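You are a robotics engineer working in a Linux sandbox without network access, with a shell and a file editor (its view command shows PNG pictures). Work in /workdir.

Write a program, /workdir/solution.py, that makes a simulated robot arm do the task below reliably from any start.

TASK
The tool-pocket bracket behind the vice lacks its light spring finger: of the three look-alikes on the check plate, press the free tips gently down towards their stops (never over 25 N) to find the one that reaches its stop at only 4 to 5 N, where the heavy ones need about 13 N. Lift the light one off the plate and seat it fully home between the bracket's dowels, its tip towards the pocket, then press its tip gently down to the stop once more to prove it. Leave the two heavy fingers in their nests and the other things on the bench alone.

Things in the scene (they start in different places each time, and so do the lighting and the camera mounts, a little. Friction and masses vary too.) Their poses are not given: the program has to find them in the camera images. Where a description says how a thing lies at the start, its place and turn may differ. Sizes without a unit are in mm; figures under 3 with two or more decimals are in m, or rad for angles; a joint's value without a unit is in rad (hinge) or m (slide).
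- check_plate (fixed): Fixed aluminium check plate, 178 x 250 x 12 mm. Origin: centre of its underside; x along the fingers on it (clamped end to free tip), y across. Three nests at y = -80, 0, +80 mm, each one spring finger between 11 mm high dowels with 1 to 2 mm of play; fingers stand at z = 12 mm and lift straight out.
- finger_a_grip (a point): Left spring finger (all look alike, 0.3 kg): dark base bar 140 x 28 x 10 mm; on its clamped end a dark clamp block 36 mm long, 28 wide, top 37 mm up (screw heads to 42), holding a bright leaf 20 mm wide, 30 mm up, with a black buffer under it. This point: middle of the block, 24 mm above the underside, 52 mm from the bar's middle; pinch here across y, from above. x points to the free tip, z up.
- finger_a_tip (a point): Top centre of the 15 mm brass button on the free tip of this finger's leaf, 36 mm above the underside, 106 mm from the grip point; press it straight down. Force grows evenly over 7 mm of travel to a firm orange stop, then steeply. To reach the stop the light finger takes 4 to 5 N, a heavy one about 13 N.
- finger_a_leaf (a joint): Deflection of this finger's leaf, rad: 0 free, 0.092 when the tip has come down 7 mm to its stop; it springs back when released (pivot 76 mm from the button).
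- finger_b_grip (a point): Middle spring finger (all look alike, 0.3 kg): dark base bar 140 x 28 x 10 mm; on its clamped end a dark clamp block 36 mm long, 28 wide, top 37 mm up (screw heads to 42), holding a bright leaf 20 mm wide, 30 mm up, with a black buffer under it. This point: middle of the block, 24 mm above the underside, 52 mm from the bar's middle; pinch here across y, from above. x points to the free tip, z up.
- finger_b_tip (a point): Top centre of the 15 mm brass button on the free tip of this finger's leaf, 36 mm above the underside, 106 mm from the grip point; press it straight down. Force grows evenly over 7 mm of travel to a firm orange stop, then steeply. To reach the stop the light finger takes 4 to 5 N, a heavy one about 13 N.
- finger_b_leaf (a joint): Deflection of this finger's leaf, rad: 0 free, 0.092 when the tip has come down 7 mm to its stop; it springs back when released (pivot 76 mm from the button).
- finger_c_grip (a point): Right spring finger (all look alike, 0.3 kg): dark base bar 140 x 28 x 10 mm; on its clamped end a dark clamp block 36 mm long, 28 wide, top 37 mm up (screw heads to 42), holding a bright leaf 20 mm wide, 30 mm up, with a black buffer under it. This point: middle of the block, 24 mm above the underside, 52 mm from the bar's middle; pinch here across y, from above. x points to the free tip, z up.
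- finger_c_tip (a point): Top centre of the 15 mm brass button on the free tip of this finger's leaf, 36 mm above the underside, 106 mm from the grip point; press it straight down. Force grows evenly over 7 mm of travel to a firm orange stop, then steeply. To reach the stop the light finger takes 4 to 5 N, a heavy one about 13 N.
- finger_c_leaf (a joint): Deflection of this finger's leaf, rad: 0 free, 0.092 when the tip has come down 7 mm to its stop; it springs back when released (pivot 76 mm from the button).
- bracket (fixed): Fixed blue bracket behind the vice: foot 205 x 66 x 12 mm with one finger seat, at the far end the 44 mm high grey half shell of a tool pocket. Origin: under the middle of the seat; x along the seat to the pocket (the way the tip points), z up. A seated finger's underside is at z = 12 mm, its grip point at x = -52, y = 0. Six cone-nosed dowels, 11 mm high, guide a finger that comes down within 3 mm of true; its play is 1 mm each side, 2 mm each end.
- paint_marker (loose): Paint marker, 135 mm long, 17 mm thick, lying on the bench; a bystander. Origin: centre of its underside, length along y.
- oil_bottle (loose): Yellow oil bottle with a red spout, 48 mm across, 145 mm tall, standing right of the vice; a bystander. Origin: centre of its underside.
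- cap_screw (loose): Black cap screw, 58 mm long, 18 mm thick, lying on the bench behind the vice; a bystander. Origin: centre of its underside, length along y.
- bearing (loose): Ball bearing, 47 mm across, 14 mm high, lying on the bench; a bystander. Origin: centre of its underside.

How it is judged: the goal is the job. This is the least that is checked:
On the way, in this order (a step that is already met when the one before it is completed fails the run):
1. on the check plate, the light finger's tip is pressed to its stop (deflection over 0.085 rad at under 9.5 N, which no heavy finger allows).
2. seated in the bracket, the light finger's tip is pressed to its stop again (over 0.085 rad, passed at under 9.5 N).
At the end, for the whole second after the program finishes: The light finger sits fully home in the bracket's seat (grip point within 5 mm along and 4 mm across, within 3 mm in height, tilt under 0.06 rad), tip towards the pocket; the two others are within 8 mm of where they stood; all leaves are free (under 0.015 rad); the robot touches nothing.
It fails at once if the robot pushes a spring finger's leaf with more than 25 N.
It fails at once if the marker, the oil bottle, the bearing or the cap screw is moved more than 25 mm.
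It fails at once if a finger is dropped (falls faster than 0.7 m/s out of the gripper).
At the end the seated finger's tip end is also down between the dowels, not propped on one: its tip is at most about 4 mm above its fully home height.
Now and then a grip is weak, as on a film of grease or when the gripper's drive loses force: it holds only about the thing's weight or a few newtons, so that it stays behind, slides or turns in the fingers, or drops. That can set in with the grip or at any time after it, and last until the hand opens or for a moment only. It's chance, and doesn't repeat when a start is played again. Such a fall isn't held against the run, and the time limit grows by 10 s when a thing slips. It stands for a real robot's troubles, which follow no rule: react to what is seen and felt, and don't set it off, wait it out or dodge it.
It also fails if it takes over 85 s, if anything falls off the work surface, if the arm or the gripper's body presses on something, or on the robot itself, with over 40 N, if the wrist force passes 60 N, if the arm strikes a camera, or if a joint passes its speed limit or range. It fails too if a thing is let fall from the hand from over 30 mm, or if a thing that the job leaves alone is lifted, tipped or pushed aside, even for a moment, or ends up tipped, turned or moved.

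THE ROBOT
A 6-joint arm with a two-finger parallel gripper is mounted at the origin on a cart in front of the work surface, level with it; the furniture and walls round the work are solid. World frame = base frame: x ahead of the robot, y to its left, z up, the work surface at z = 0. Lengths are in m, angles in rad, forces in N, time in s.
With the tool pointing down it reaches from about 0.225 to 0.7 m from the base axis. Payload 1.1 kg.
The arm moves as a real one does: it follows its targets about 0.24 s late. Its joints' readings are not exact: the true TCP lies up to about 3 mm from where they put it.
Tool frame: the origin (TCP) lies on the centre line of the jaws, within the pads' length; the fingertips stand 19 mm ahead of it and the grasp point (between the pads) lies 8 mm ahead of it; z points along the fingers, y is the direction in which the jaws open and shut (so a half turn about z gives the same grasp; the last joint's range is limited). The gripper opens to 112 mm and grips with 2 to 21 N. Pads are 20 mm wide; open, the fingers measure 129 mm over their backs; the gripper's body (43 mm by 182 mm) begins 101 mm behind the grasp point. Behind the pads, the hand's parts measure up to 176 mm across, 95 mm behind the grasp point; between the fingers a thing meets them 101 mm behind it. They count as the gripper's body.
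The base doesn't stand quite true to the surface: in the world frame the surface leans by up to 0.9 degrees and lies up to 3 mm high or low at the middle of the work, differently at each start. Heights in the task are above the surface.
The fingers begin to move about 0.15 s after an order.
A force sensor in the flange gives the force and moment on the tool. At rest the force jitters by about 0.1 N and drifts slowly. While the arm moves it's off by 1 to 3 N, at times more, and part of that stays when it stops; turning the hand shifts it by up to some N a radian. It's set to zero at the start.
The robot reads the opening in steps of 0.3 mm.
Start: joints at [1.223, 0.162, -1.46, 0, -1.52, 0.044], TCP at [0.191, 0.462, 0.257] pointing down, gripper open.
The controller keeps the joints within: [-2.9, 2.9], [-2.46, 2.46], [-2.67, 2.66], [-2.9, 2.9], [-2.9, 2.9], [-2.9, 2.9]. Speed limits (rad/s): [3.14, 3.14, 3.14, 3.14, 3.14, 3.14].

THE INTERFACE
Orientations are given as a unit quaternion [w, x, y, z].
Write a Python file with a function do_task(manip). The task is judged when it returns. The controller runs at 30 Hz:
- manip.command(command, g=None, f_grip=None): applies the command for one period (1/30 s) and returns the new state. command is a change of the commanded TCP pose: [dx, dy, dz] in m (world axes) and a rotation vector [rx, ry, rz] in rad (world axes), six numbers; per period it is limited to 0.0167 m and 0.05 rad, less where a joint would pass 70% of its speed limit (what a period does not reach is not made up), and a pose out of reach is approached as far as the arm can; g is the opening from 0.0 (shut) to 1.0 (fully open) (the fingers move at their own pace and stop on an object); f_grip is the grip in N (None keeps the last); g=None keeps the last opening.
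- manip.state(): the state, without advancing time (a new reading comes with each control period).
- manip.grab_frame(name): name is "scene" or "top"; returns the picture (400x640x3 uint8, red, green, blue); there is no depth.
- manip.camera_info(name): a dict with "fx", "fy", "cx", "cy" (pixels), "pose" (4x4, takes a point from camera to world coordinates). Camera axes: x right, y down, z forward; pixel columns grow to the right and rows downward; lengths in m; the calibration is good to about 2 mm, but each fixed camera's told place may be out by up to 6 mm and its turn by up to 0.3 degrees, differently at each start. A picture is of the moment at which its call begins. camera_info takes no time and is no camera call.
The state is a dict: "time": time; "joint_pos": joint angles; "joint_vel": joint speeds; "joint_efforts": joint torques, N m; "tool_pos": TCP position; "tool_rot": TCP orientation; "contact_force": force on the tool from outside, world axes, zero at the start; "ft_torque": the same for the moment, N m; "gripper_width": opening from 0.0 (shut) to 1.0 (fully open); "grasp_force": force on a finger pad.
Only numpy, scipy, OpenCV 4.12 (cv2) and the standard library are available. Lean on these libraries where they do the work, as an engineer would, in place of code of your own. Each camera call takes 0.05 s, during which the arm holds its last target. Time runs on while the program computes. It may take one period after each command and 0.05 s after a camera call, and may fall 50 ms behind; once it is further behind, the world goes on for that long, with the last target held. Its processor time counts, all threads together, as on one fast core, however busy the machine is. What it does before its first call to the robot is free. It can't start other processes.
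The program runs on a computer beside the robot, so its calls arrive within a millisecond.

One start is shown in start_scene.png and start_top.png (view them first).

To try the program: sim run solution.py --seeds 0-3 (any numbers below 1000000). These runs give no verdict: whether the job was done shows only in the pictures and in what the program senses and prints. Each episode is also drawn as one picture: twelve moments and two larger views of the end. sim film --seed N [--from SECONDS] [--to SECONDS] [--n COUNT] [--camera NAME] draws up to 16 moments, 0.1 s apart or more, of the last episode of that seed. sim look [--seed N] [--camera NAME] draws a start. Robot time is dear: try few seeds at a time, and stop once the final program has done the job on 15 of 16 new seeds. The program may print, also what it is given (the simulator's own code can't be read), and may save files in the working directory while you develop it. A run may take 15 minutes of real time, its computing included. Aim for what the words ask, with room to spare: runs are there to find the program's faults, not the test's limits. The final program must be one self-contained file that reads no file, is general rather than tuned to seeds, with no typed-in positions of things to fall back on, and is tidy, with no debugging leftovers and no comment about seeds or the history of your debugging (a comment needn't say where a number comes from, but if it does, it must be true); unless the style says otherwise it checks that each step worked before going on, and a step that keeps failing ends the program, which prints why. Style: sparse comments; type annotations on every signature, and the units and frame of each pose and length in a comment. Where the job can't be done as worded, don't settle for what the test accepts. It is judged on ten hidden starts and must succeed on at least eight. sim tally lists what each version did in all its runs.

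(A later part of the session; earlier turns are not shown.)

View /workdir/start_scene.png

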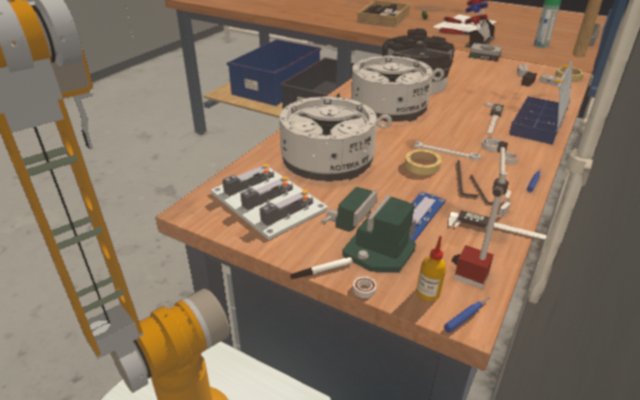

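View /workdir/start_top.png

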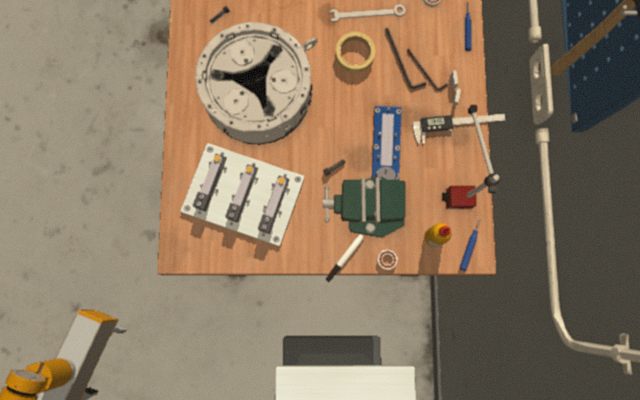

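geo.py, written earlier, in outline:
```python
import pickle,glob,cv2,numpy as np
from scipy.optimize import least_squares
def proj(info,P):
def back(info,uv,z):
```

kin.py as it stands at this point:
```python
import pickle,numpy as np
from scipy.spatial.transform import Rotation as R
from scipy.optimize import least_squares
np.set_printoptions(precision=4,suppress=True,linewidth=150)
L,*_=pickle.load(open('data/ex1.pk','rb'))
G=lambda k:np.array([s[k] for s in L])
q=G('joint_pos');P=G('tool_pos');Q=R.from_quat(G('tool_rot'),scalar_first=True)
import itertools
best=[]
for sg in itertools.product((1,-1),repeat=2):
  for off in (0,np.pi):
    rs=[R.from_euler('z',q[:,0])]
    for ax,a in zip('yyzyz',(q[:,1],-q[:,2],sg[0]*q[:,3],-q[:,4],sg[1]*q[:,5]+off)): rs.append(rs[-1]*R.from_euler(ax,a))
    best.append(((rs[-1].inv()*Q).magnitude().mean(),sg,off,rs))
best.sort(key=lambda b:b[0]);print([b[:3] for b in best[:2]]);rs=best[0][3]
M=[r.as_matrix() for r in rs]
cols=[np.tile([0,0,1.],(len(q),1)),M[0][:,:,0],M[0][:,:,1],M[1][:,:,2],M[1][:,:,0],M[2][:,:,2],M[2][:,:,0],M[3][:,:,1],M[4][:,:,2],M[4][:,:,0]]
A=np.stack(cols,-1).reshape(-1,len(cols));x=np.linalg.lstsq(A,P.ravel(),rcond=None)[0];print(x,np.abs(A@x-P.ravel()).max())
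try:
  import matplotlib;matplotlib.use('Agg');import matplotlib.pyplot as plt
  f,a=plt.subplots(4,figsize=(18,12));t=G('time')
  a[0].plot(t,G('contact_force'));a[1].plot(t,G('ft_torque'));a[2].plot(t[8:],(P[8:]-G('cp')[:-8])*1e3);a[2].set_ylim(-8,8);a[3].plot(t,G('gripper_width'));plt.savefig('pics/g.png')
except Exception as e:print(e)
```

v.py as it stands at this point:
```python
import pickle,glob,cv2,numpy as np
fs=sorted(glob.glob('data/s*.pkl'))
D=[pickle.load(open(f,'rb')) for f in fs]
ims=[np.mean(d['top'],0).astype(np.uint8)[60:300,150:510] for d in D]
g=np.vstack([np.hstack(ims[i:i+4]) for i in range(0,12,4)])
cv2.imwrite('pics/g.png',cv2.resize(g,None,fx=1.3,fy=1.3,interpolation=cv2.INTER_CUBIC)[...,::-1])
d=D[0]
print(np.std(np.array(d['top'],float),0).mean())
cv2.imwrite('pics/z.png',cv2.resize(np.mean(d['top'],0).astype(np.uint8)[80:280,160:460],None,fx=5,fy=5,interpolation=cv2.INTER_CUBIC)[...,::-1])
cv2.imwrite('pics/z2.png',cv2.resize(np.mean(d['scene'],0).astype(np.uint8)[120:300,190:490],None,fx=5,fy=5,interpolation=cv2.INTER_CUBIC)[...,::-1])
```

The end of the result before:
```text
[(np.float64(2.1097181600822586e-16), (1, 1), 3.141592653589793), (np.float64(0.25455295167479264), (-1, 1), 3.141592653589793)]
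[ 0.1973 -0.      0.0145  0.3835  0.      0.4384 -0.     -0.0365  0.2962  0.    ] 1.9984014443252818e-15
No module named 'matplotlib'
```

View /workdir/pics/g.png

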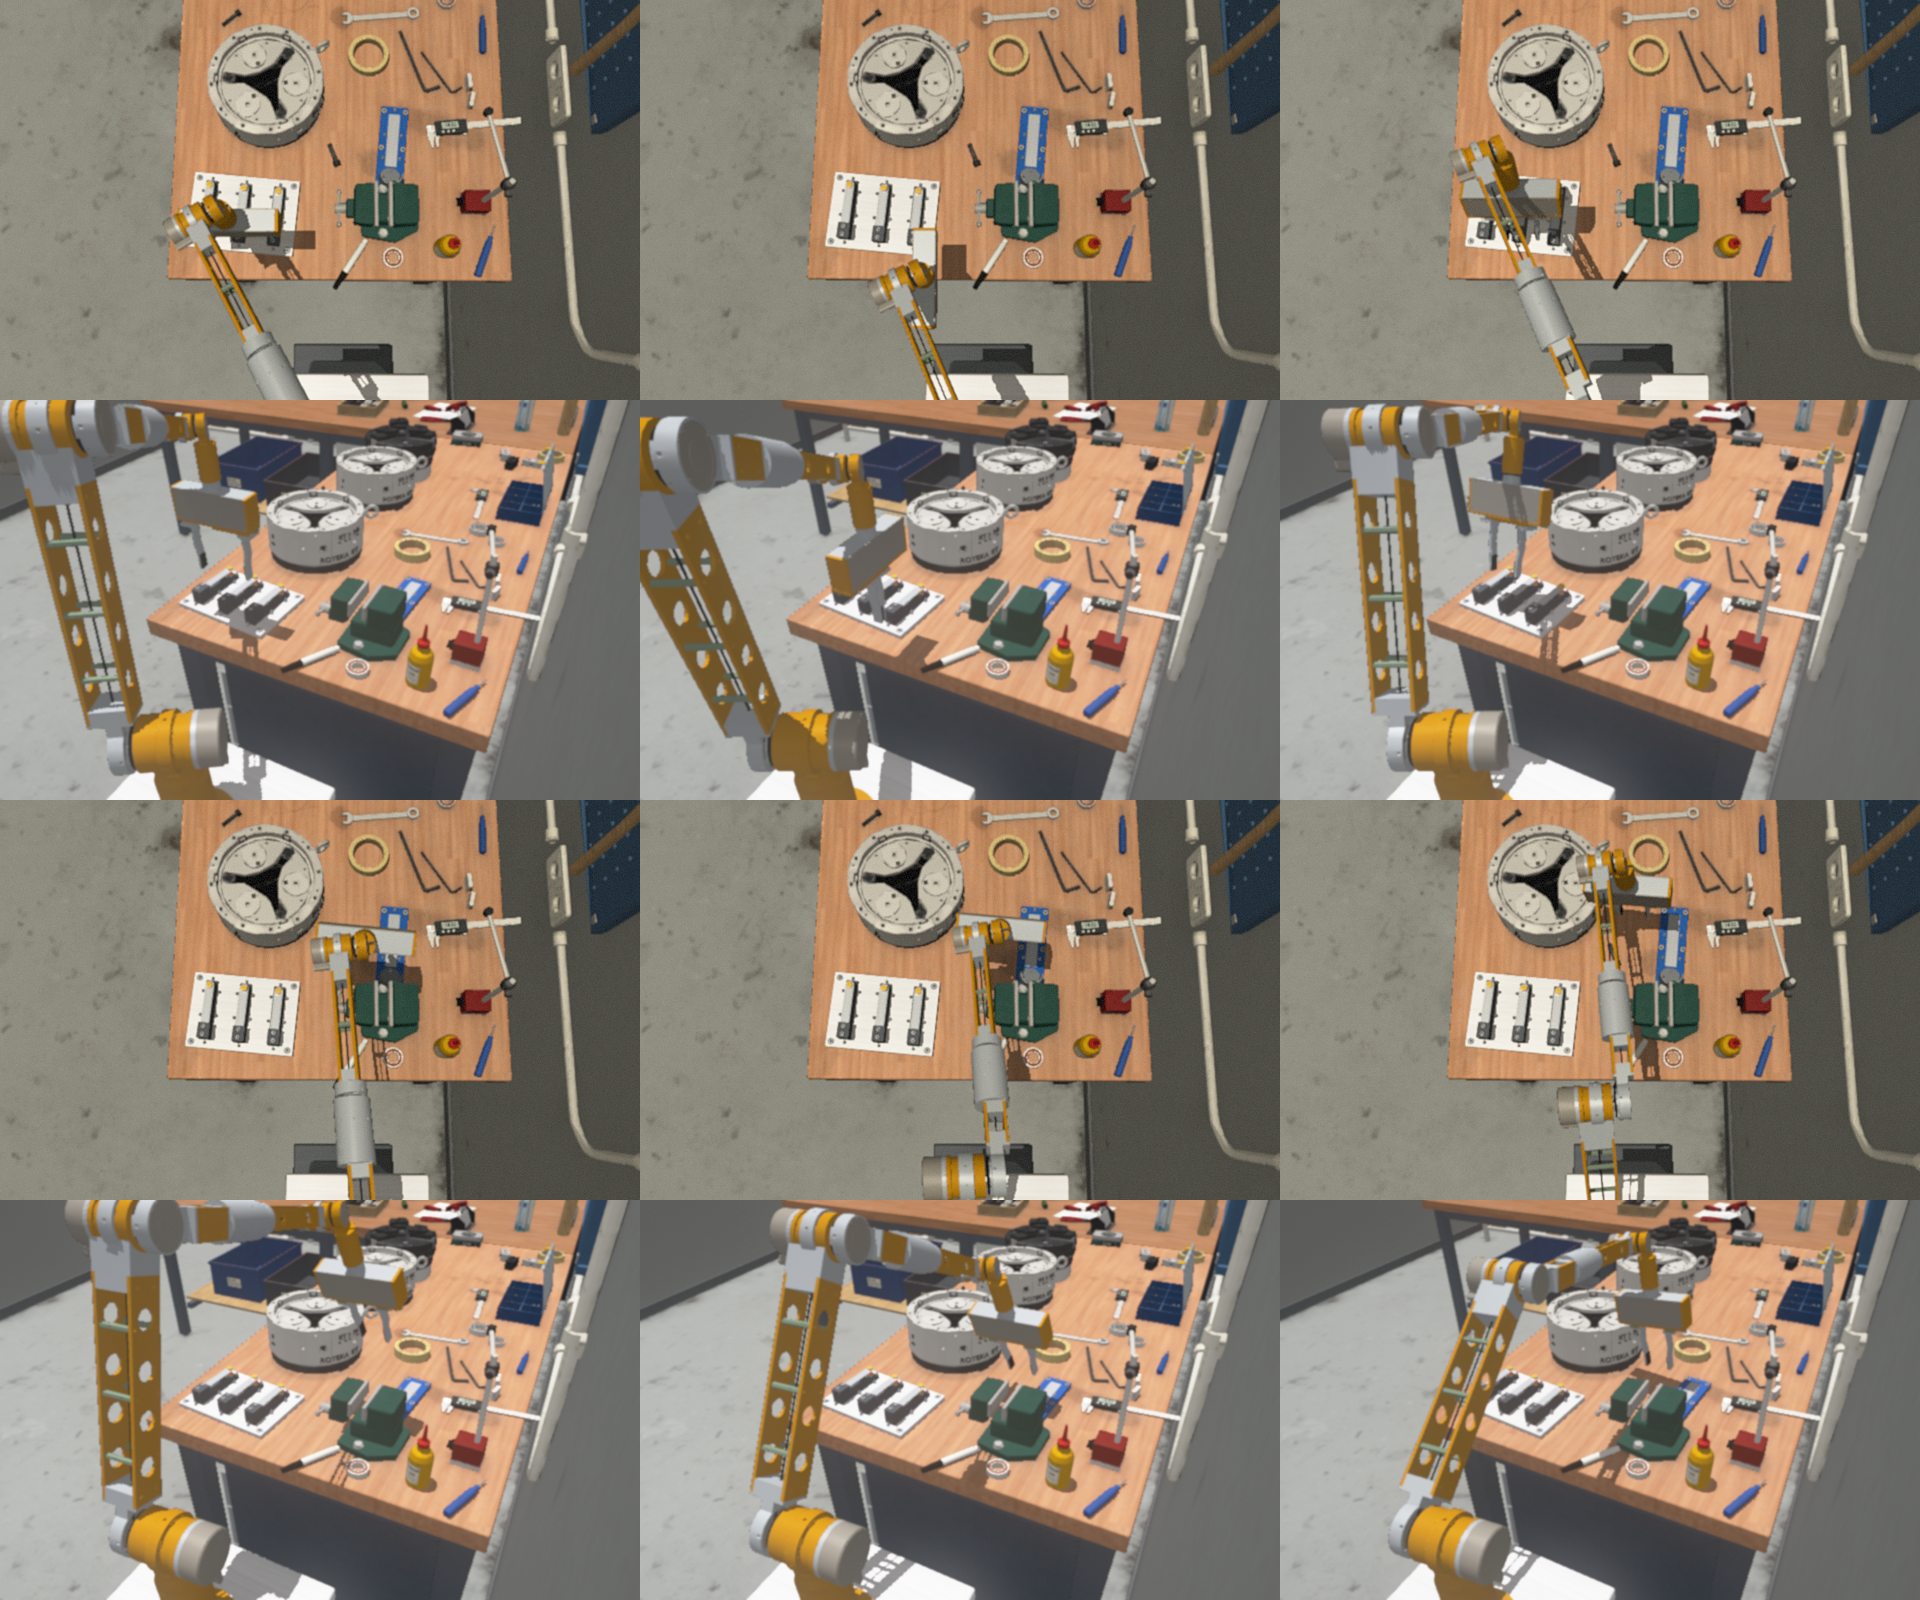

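```bash
cd /workdir; cat > pl.py <<'E'
import cv2,numpy as np
def plot(t,rows,fn='pics/p.png',W=1800,H=260):
    out=[]
    for name,Y in rows:
        Y=np.array(Y,float).reshape(len(t),-1);im=np.full((H,W,3),255,np.uint8)
        lo,hi=Y.min(),Y.max()+1e-9
        fx=lambda v:60+(v-t[0])/(t[-1]-t[0])*(W-70);fy=lambda v:H-20-(v-lo)/(hi-lo)*(H-40)
        for v in np.linspace(lo,hi,6):cv2.line(im,(60,int(fy(v))),(W,int(fy(v))),(220,)*3);cv2.putText(im,'%.3g'%v,(0,int(fy(v))),0,.45,(0,0,0))
        for v in np.arange(np.ceil(t[0]),t[-1],1 if t[-1]-t[0]<45 else 2):cv2.line(im,(int(fx(v)),0),(int(fx(v)),H),(220,)*3);cv2.putText(im,'%d'%v,(int(fx(v)),H-4),0,.45,(0,0,0))
        for y,c in zip(Y.T,[(0,0,255),(0,160,0),(255,0,0),(0,0,0),(200,0,200),(0,180,180)]):cv2.polylines(im,[np.c_[fx(t),fy(y)].astype(np.int32)],False,c,1,cv2.LINE_AA)
        cv2.putText(im,name,(70,15),0,.6,(0,0,0));out.append(im)
    cv2.imwrite(fn,np.vstack(out))
E
python3 -c "
import pickle,numpy as np;from pl import *
L,*_=pickle.load(open('data/ex1.pk','rb'));G=lambda k:np.array([s[k] for s in L])
P=G('tool_pos');e=np.clip((P-np.roll(G('cp'),7,0))*1e3,-6,6)
plot(G('time'),[('F',G('contact_force')),('M',G('ft_torque')),('e',e),('w',G('gripper_width')),('eff',G('joint_efforts'))])"
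```

View /workdir/pics/p.png

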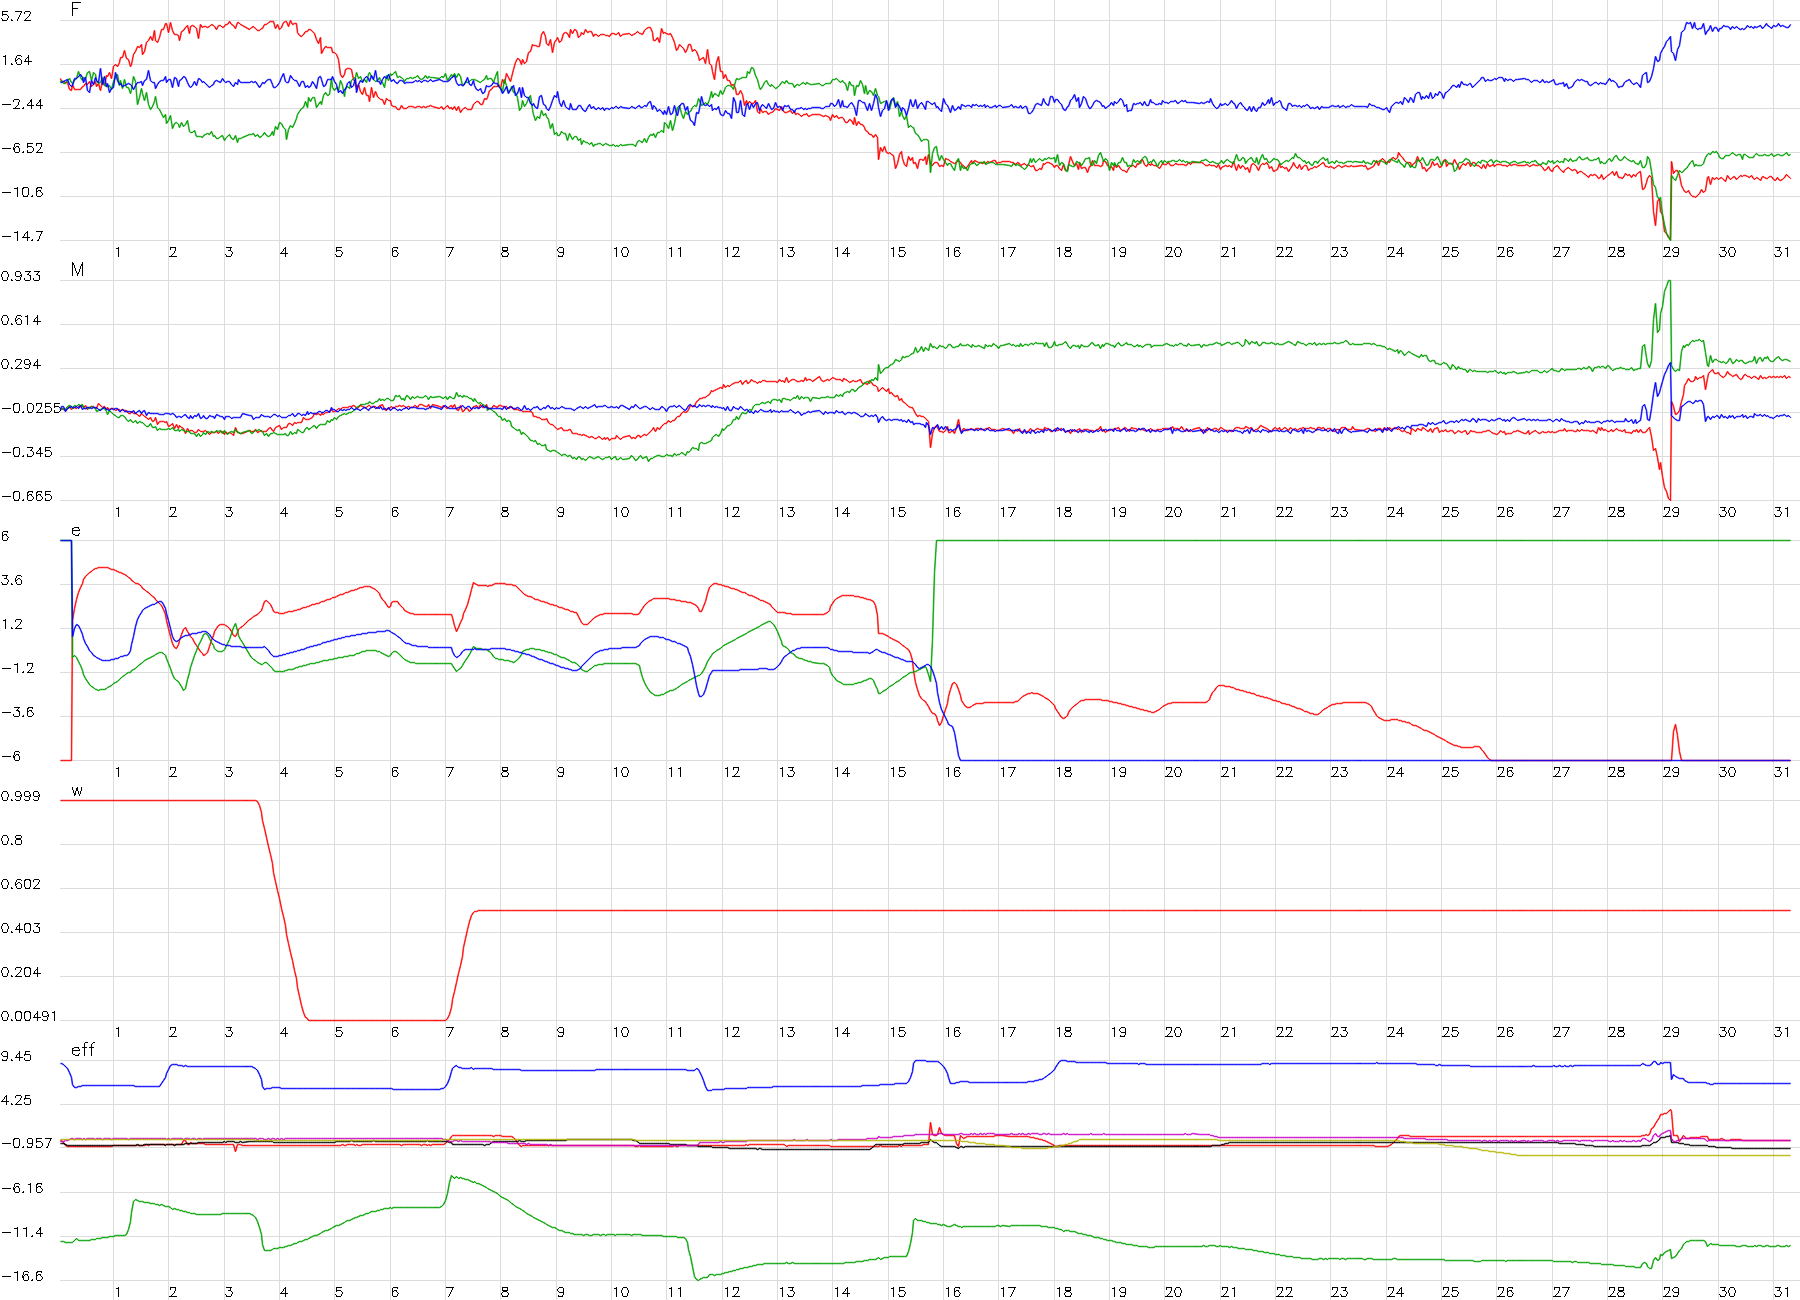

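```bash
cd /workdir; cat > v2.py <<'E'
from geo import *
out=[]
for d in D:
    im=np.mean(d['top'],0).astype(np.uint8)
    r=rect(im,d['top_info'],(0,0,0),.145,(.3,1.),(-.35,.45),.0015);r0=rect(im,d['top_info'],(0,0,0),.012,(.3,1.),(-.35,.45),.0015)
    g=(((r.max(2)-r.min(2).astype(float))/r.max(2)<.25)&(r.max(2)>120)).astype(np.uint8);g[:,:int(.33/.0015)]=0
    c=max(cv2.findContours(g,cv2.RETR_EXTERNAL,cv2.CHAIN_APPROX_NONE)[0],key=cv2.contourArea);(x,y),(w,h),a=cv2.fitEllipse(cv2.convexHull(c))
    v=rect(im,d['top_info'],(0,0,0),.11,(.3,.7),(-.25,.15),.001).astype(int);m=((v[...,1]-v[...,0]>12)&(v[...,1]>v[...,2])).astype(np.uint8);m=cv2.morphologyEx(m,cv2.MORPH_OPEN,np.ones((5,5)));ys,xs=np.nonzero(m)
    print('rot',round(.3+x*.0015,3),round(-.35+y*.0015,3),round(w*.75),round(h*.75),'vice',300+xs.min(),300+xs.max(),ys.min()-250,ys.max()-250)
d=D[0]
def tri(a,b):
    A=[];B=[]
    for I,uv in((d['top_info'],a),(d['scene_info'],b)):
        o=np.array(I['pose'])[:3,3];v=back(I,uv,0)-o;v/=np.linalg.norm(v);M=np.eye(3)-np.outer(v,v);A.append(M);B.append(M@o)
    return np.linalg.lstsq(np.vstack(A),np.hstack(B),rcond=None)[0].round(3)
T=lambda x,y:(160+x/5-.4,80+y/5-.4);S=lambda x,y:(190+x/5-.4,120+y/5-.4)
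print(tri(T(1155,508),S(955,322)),tri(T(1155,730),S(870,440)),tri(T(1290,525),S(1082,360)),tri(T(590,555),S(455,326)),tri(T(893,722),S(638,468)))
E
python3 v2.py
```

```text
rot 0.804 0.201 128 142 vice 442 571 -129 27
rot 0.788 0.214 127 128 vice 435 564 -120 34
rot 0.803 0.203 128 138 vice 441 574 -127 27
rot 0.792 0.204 129 131 vice 437 568 -132 21
rot 0.792 0.205 128 129 vice 435 565 -128 25
rot 0.794 0.2 125 142 vice 434 560 -125 28
/workdir/v2.py:6: RuntimeWarning: invalid value encountered in divide
  g=(((r.max(2)-r.min(2).astype(float))/r.max(2)<.25)&(r.max(2)>120)).astype(np.uint8);g[:,:int(.33/.0015)]=0
Traceback (most recent call last):
  File "/workdir/v2.py", line 9, in <module>
    print('rot',round(.3+x*.0015,3),round(-.35+y*.0015,3),round(w*.75),round(h*.75),'vice',300+xs.min(),300+xs.max(),ys.min()-250,ys.max()-250)
                                                                                               ~~~~~~^^
ValueError: zero-size array to reduction operation minimum which has no identity
```

```bash
cd /workdir; sed -i 's/v\[...,0\]>12/v[...,0]>5/' v2.py; python3 v2.py 2>/dev/null
```

```text
rot 0.804 0.201 128 142 vice 441 575 -129 28
rot 0.788 0.214 127 128 vice 435 565 -120 35
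rot 0.803 0.203 128 138 vice 441 575 -127 28
rot 0.792 0.204 129 131 vice 436 569 -133 22
rot 0.792 0.205 128 129 vice 435 566 -128 26
rot 0.794 0.2 125 142 vice 433 699 -220 30
rot 0.796 0.208 128 129 vice 440 571 -130 22
rot 0.797 0.209 129 130 vice 440 575 -128 27
rot 0.799 0.198 126 144 vice 436 568 -130 26
rot 0.8 0.21 128 128 vice 444 574 -125 30
rot 0.79 0.2 132 146 vice 438 569 -126 28
rot 0.786 0.204 127 136 vice 428 561 -128 28
[ 0.572 -0.07   0.113] [ 0.475 -0.069  0.115] [ 0.565 -0.129  0.114] [0.564 0.183 0.048] [0.486 0.043 0.059]
```

```bash
cd /workdir; mkdir -p looks; for s in $(seq 12 41); do f=$(sim look --seed $s --camera top | sed 's/.*: //'); cp $f looks/$s.png; done; python3 -c "
import cv2,numpy as np
ims=[cv2.imread(f'looks/{s}.png') for s in range(12,42)];print(ims[0].shape)
k=ims[0].shape[1]/640
ims=[cv2.resize(i,(640,400),interpolation=cv2.INTER_AREA)[40:290,160:480] for i in ims]
cv2.imwrite('pics/g.png',np.vstack([np.hstack(ims[i:i+6]) for i in range(0,30,6)]))"
```

View /workdir/pics/g.png

```text
(400, 640, 3)
```

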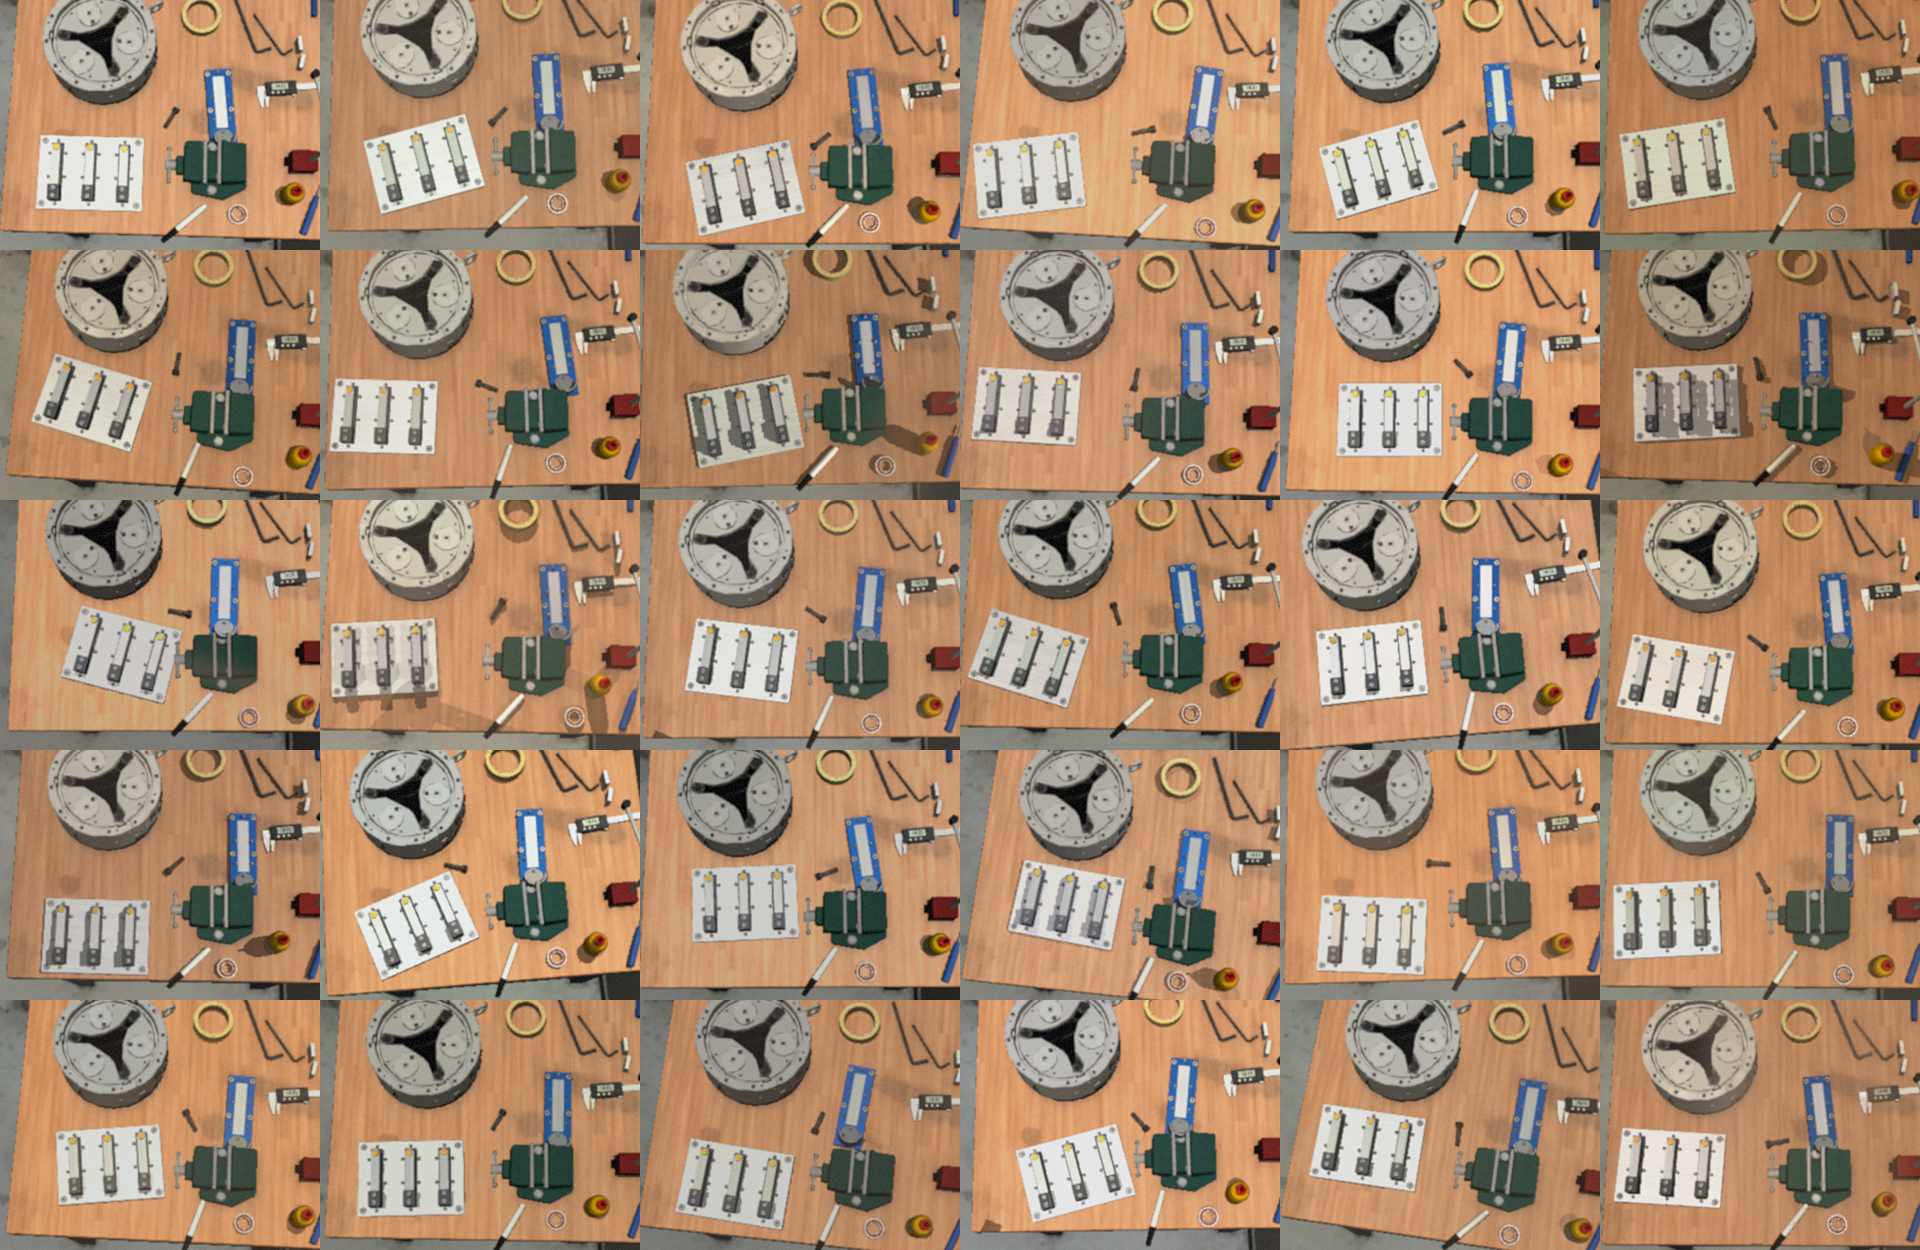

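```bash
cd /workdir; cat > vis.py <<'E'
from __future__ import annotations

import itertools
from dataclasses import dataclass
from typing import Any

import cv2
import numpy as np
from scipy.ndimage import map_coordinates
from scipy.optimize import least_squares
from scipy.spatial.transform import Rotation

Array = np.ndarray

DECK = 0.012
BUTTON_Z = 0.036
NEST_PITCH = 0.080
TIP_X = 0.054
MAP_ORIGIN = np.array([0.30, -0.32])
MAP_SIZE = (620, 800)


class Failure(Exception):
    """A step that could not be done."""


def wrap(angle: float) -> float:
    return (angle + np.pi) % (2 * np.pi) - np.pi


@dataclass
class Frame:
    origin: Array
    yaw: float

    def at(self, x: Any, y: Any = 0.0, z: Any = 0.0) -> Array:
        c, s = np.cos(self.yaw), np.sin(self.yaw)
        return self.origin + np.stack(np.broadcast_arrays(c * x - s * y, s * x + c * y, z), -1)

    def axis(self, x: float, y: float = 0.0) -> Array:
        return self.at(x, y) - self.origin

    def local(self, point: Array) -> Array:
        return Rotation.from_euler("z", -self.yaw).apply(point - self.origin)


class View:
    def __init__(self, image: Array, info: dict) -> None:
        self.image = image.astype(np.float32)
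        self.pose = np.array(info["pose"], float)
        self.focal = np.array([info["fx"], info["fy"]])
        self.centre = np.array([info["cx"], info["cy"]])

    def pixels(self, points: Array) -> Array:
        cam = (points - self.pose[:3, 3]) @ self.pose[:3, :3]
        return cam[..., :2] / cam[..., 2:] * self.focal + self.centre

    def sample(self, points: Array) -> Array:
        uv = self.pixels(points).astype(np.float32)
        return cv2.remap(self.image, uv, None, cv2.INTER_CUBIC).clip(1, 255)

    def slide(self, point: Array, z: float) -> Array:
        eye = self.pose[:3, 3]
        return eye + (point - eye) * (z - eye[2]) / (point[2] - eye[2])

    def plan(self, z: float) -> Array:
        x, y = np.meshgrid(*(np.arange(n) * 1e-3 for n in MAP_SIZE))
        return self.sample(Frame(np.r_[MAP_ORIGIN, z], 0.0).at(x, y))


def find_buttons(view: View, z: float) -> list[Array]:
    rgb = view.plan(z)
    yellow = (rgb[..., 1] - rgb[..., 2]) / (rgb.sum(2) + 30)
    count, _, stats, centres = cv2.connectedComponentsWithStats((yellow > 0.17).astype(np.uint8))
    found = []
    for i in range(1, count):
        if 40 < stats[i, 4] < 320 and max(stats[i, 2:4]) < 24:
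            guess = np.r_[MAP_ORIGIN + centres[i] * 1e-3, z]
            grid = Frame(guess, 0.0).at(*np.mgrid[-11:12, -11:12] * 1e-3)
            patch = view.sample(grid)
            weight = patch[..., 1] - patch[..., 2]
            weight = (weight - 0.55 * weight.max()).clip(0)
            found.append((grid * weight[..., None]).sum((0, 1)) / weight.sum())
    return found


def fit_edges(view: View, frame: Frame, edges: list[tuple], channel: Array, span: float) -> Frame:
    offsets = np.linspace(-span, span, 41)
    local = np.vstack([np.linspace(e[:2], e[2:4], 24) for e in edges])
    normals = np.repeat([e[4:] for e in edges], 24, axis=0)
    for _ in range(3):
        xy = local[:, None] + offsets[:, None] * normals[:, None]
        profile = view.sample(frame.at(xy[..., 0], xy[..., 1], DECK)) @ channel
        drop = -np.gradient(profile, axis=1)
        weight = (drop - 0.5 * drop.max(1, keepdims=True)).clip(0) + 1e-9
        shift = weight @ offsets / weight.sum(1)
        lever = local[:, 0] * normals[:, 1] - local[:, 1] * normals[:, 0]
        design = np.c_[normals, lever, np.ones(len(shift))]
        fit = least_squares(lambda p: (design @ p - shift) * 1e3, np.zeros(4), loss="cauchy", f_scale=0.5)
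        frame = Frame(frame.at(*fit.x[:2]), frame.yaw + fit.x[2])
    frame.q=(np.median(np.abs(fit.fun)),fit.x[3]*1e3)
    if np.median(np.abs(fit.fun)) > 1.0:
        raise Failure("an outline in the top picture does not match its drawing")
    return frame


def box_edges(hx: float, hy: float) -> list[tuple]:
    ax, ay = hx - 0.005, hy - 0.005
    return [(hx, -ay, hx, ay, 1, 0), (-hx, -ay, -hx, ay, -1, 0),
            (-ax, hy, ax, hy, 0, 1), (-ax, -hy, ax, -hy, 0, -1)]


def find_plate(view: View) -> tuple[Frame, list[Array]]:
    def misfit(row: tuple) -> float:
        a, b, c = row
        return np.linalg.norm(a + c - 2 * b) + abs(np.linalg.norm(a - c) - 2 * NEST_PITCH)

    rows = list(itertools.permutations(find_buttons(view, DECK + BUTTON_Z), 3))
    options = []
    for row in (r for r in rows if misfit(r) < 0.02):
        across = row[2] - row[0]
        frame = Frame(np.r_[np.mean(row, 0)[:2], 0.0], np.arctan2(-across[0], across[1]))
        frame.origin = frame.at(-TIP_X)
        lanes = view.sample(frame.at(*np.meshgrid(np.linspace(-0.08, 0.05, 20), [-0.04, 0.04]), DECK))
        options.append((np.mean(lanes.min(2) / lanes.max(2)), frame, list(row)))
    if not options:
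        raise Failure("no row of three brass buttons in the top picture")
    _, frame, buttons = max(options, key=lambda option: option[0])
    return fit_edges(view, frame, box_edges(0.089, 0.125), np.array([-0.6, 0.0, 1.0]), 0.007), buttons


def find_bracket(view: View) -> Frame:
    rgb = view.plan(DECK)
    blue = ((rgb[..., 2] - rgb[..., 0]) / (rgb.sum(2) + 30) > 0.1).astype(np.uint8)
    contours, _ = cv2.findContours(blue, cv2.RETR_EXTERNAL, cv2.CHAIN_APPROX_NONE)
    if not contours:
        raise Failure("no blue bracket in the top picture")
    outline = max(contours, key=cv2.contourArea)
    centre, size, degrees = cv2.minAreaRect(outline)
    yaw = np.radians(degrees if size[0] > size[1] else degrees + 90)
    options = []
    for way in (yaw, yaw + np.pi):
        frame = Frame(np.r_[MAP_ORIGIN + np.array(centre) * 1e-3, 0.0], way)
        frame.origin = frame.at(0.083 - max(size) * 0.5e-3)
        end = view.sample(frame.at(*np.meshgrid([-0.069, -0.080], [-0.015, -0.01, 0.01, 0.015]), DECK))
        options.append((np.mean(end[..., 2] - end[..., 0]), frame))
    frame = max(options, key=lambda option: option[0])[1]
    return fit_edges(view, frame, box_edges(0.066, 0.014), np.array([1.0, 0.0, 0.0]), 0.004)
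E
cat > tv.py <<'E'
from vis import *
from geo import D
import time
np.set_printoptions(precision=4,suppress=True,linewidth=170)
A=[]
for d in D:
    t=time.process_time();v=View(np.mean(d['top'],0),d['top_info']);p,b=find_plate(v);k=find_bracket(v)
    print(p.origin[:2],round(p.yaw,3),np.round(p.q,2),np.round([p.local(x)[:2]*1e3 for x in b],1).ravel(),k.origin[:2],round(k.yaw,3),np.round(k.q,2),len(find_buttons(v,.048)),round(time.process_time()-t,2))
    A.append(v.sample(k.at(*np.meshgrid(np.arange(-.1,.13,.0002),np.arange(-.05,.05,.0002)),.012)))
cv2.imwrite('pics/g.png',np.mean(A,0).astype(np.uint8)[...,::-1])
for s in range(12,42):
    v=View(cv2.imread(f'looks/{s}.png')[...,::-1],D[0]['top_info'])
    try:p,b=find_plate(v);k=find_bracket(v);print(s,round(p.yaw,2),np.round(p.q,2),round(k.yaw,2),np.round(k.q,2),len(find_buttons(v,.048)))
    except Failure as e:print(s,e)
E
python3 tv.py
```

View /workdir/pics/g.png

```text
[0.5173 0.267 ] -0.094 [0.22 0.88] [ 54.5 -80.2  54.   -0.2  54.5  80.4] [ 0.6972 -0.088 ] 3.049 [ 0.23 -0.05] 3 0.34
[0.4928 0.2704] -0.154 [0.2 0.1] [ 54.5 -79.9  54.7   0.1  54.3  79.9] [ 0.6912 -0.0911] 3.191 [ 0.45 -0.08] 3 0.27
[0.5307 0.2718] -0.154 [0.26 0.93] [ 54.2 -80.3  53.9   0.1  54.2  80.7] [ 0.6931 -0.0722] 3.248 [ 0.36 -0.04] 3 0.24
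[0.5529 0.2584] 0.143 [0.31 0.36] [ 53.1 -79.9  53.5  -0.   53.1  79.7] [ 0.6946 -0.1137] 3.199 [ 0.33 -0.  ] 3 0.21
Traceback (most recent call last):
  File "/workdir/tv.py", line 7, in <module>
    t=time.process_time();v=View(np.mean(d['top'],0),d['top_info']);p,b=find_plate(v);k=find_bracket(v)
                                                                                        ~~~~~~~~~~~~^^^
  File "/workdir/vis.py", line 148, in find_bracket
    return fit_edges(view, frame, box_edges(0.066, 0.014), np.array([1.0, 0.0, 0.0]), 0.004)
  File "/workdir/vis.py", line 103, in fit_edges
    raise Failure("an outline in the top picture does not match its drawing")
vis.Failure: an outline in the top picture does not match its drawing
```

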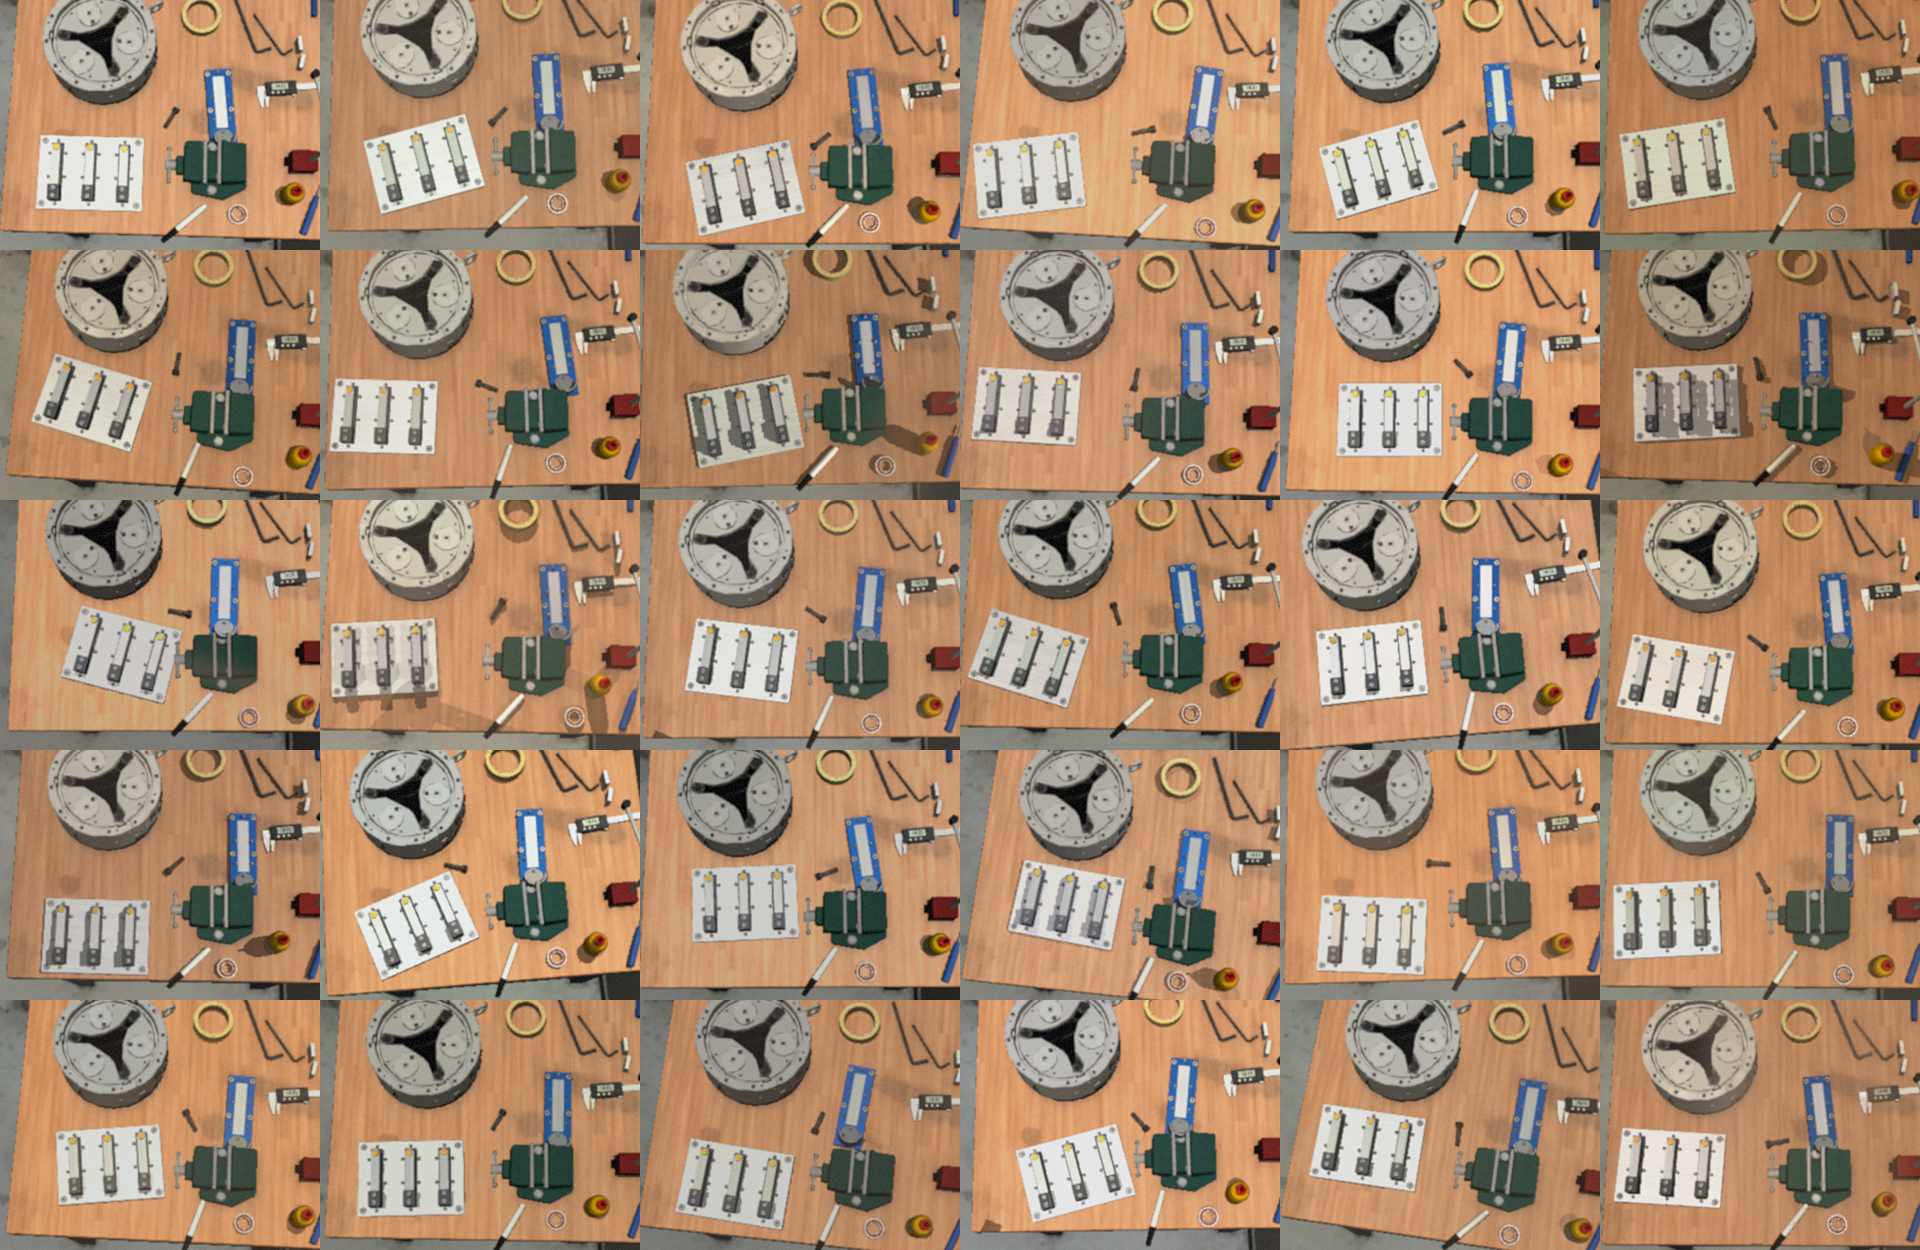

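```bash
cd /workdir; python3 - <<'E'
s=open('vis.py').read()
i=s.index('    options = []\n    for way')
s=s[:i]+'''    frame = Frame(np.r_[MAP_ORIGIN + np.array(centre) * 1e-3, 0.0], yaw)
    ends = view.sample(frame.at(np.array([[-0.5e-3], [0.5e-3]]) * (max(size) + 16), np.linspace(-0.02, 0.02, 9), DECK))
    bench = (ends[..., 0] - ends[..., 2]).mean(1)
    frame.yaw += np.pi * (bench[1] > bench[0])
    frame.origin = frame.at(0.083 - max(size) * 0.5e-3)
    strip = [(*edge[:4], -edge[4], -edge[5]) for edge in box_edges(0.066, 0.014)]
    foot = [(-0.083, -0.02, -0.083, 0.02, -1, 0), (-0.06, 0.033, 0.06, 0.033, 0, 1), (-0.06, -0.033, 0.06, -0.033, 0, -1)]
    return fit_edges(view, frame, strip + foot, np.array([-1.0, 0.0, 0.0]), 0.004)
'''
open('vis.py','w').write(s)
E
python3 tv.py
```

```text
[0.5173 0.267 ] -0.094 [0.22 0.88] [ 54.5 -80.2  54.   -0.2  54.5  80.4] [ 0.6972 -0.0879] 3.047 [0.3  0.01] 3 0.24
[0.4928 0.2704] -0.154 [0.2 0.1] [ 54.5 -79.9  54.7   0.1  54.3  79.9] [ 0.6912 -0.0906] 3.194 [0.63 0.21] 3 0.28
[0.5307 0.2718] -0.154 [0.26 0.93] [ 54.2 -80.3  53.9   0.1  54.2  80.7] [ 0.6932 -0.0723] 3.246 [0.4  0.28] 3 0.26
[0.5529 0.2584] 0.143 [0.31 0.36] [ 53.1 -79.9  53.5  -0.   53.1  79.7] [ 0.6948 -0.1133] 3.201 [0.43 0.11] 3 0.23
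Traceback (most recent call last):
  File "/workdir/tv.py", line 7, in <module>
    t=time.process_time();v=View(np.mean(d['top'],0),d['top_info']);p,b=find_plate(v);k=find_bracket(v)
                                                                                        ~~~~~~~~~~~~^^^
  File "/workdir/vis.py", line 148, in find_bracket
    return fit_edges(view, frame, strip + foot, np.array([-1.0, 0.0, 0.0]), 0.004)
  File "/workdir/vis.py", line 103, in fit_edges
    raise Failure("an outline in the top picture does not match its drawing")
vis.Failure: an outline in the top picture does not match its drawing
```

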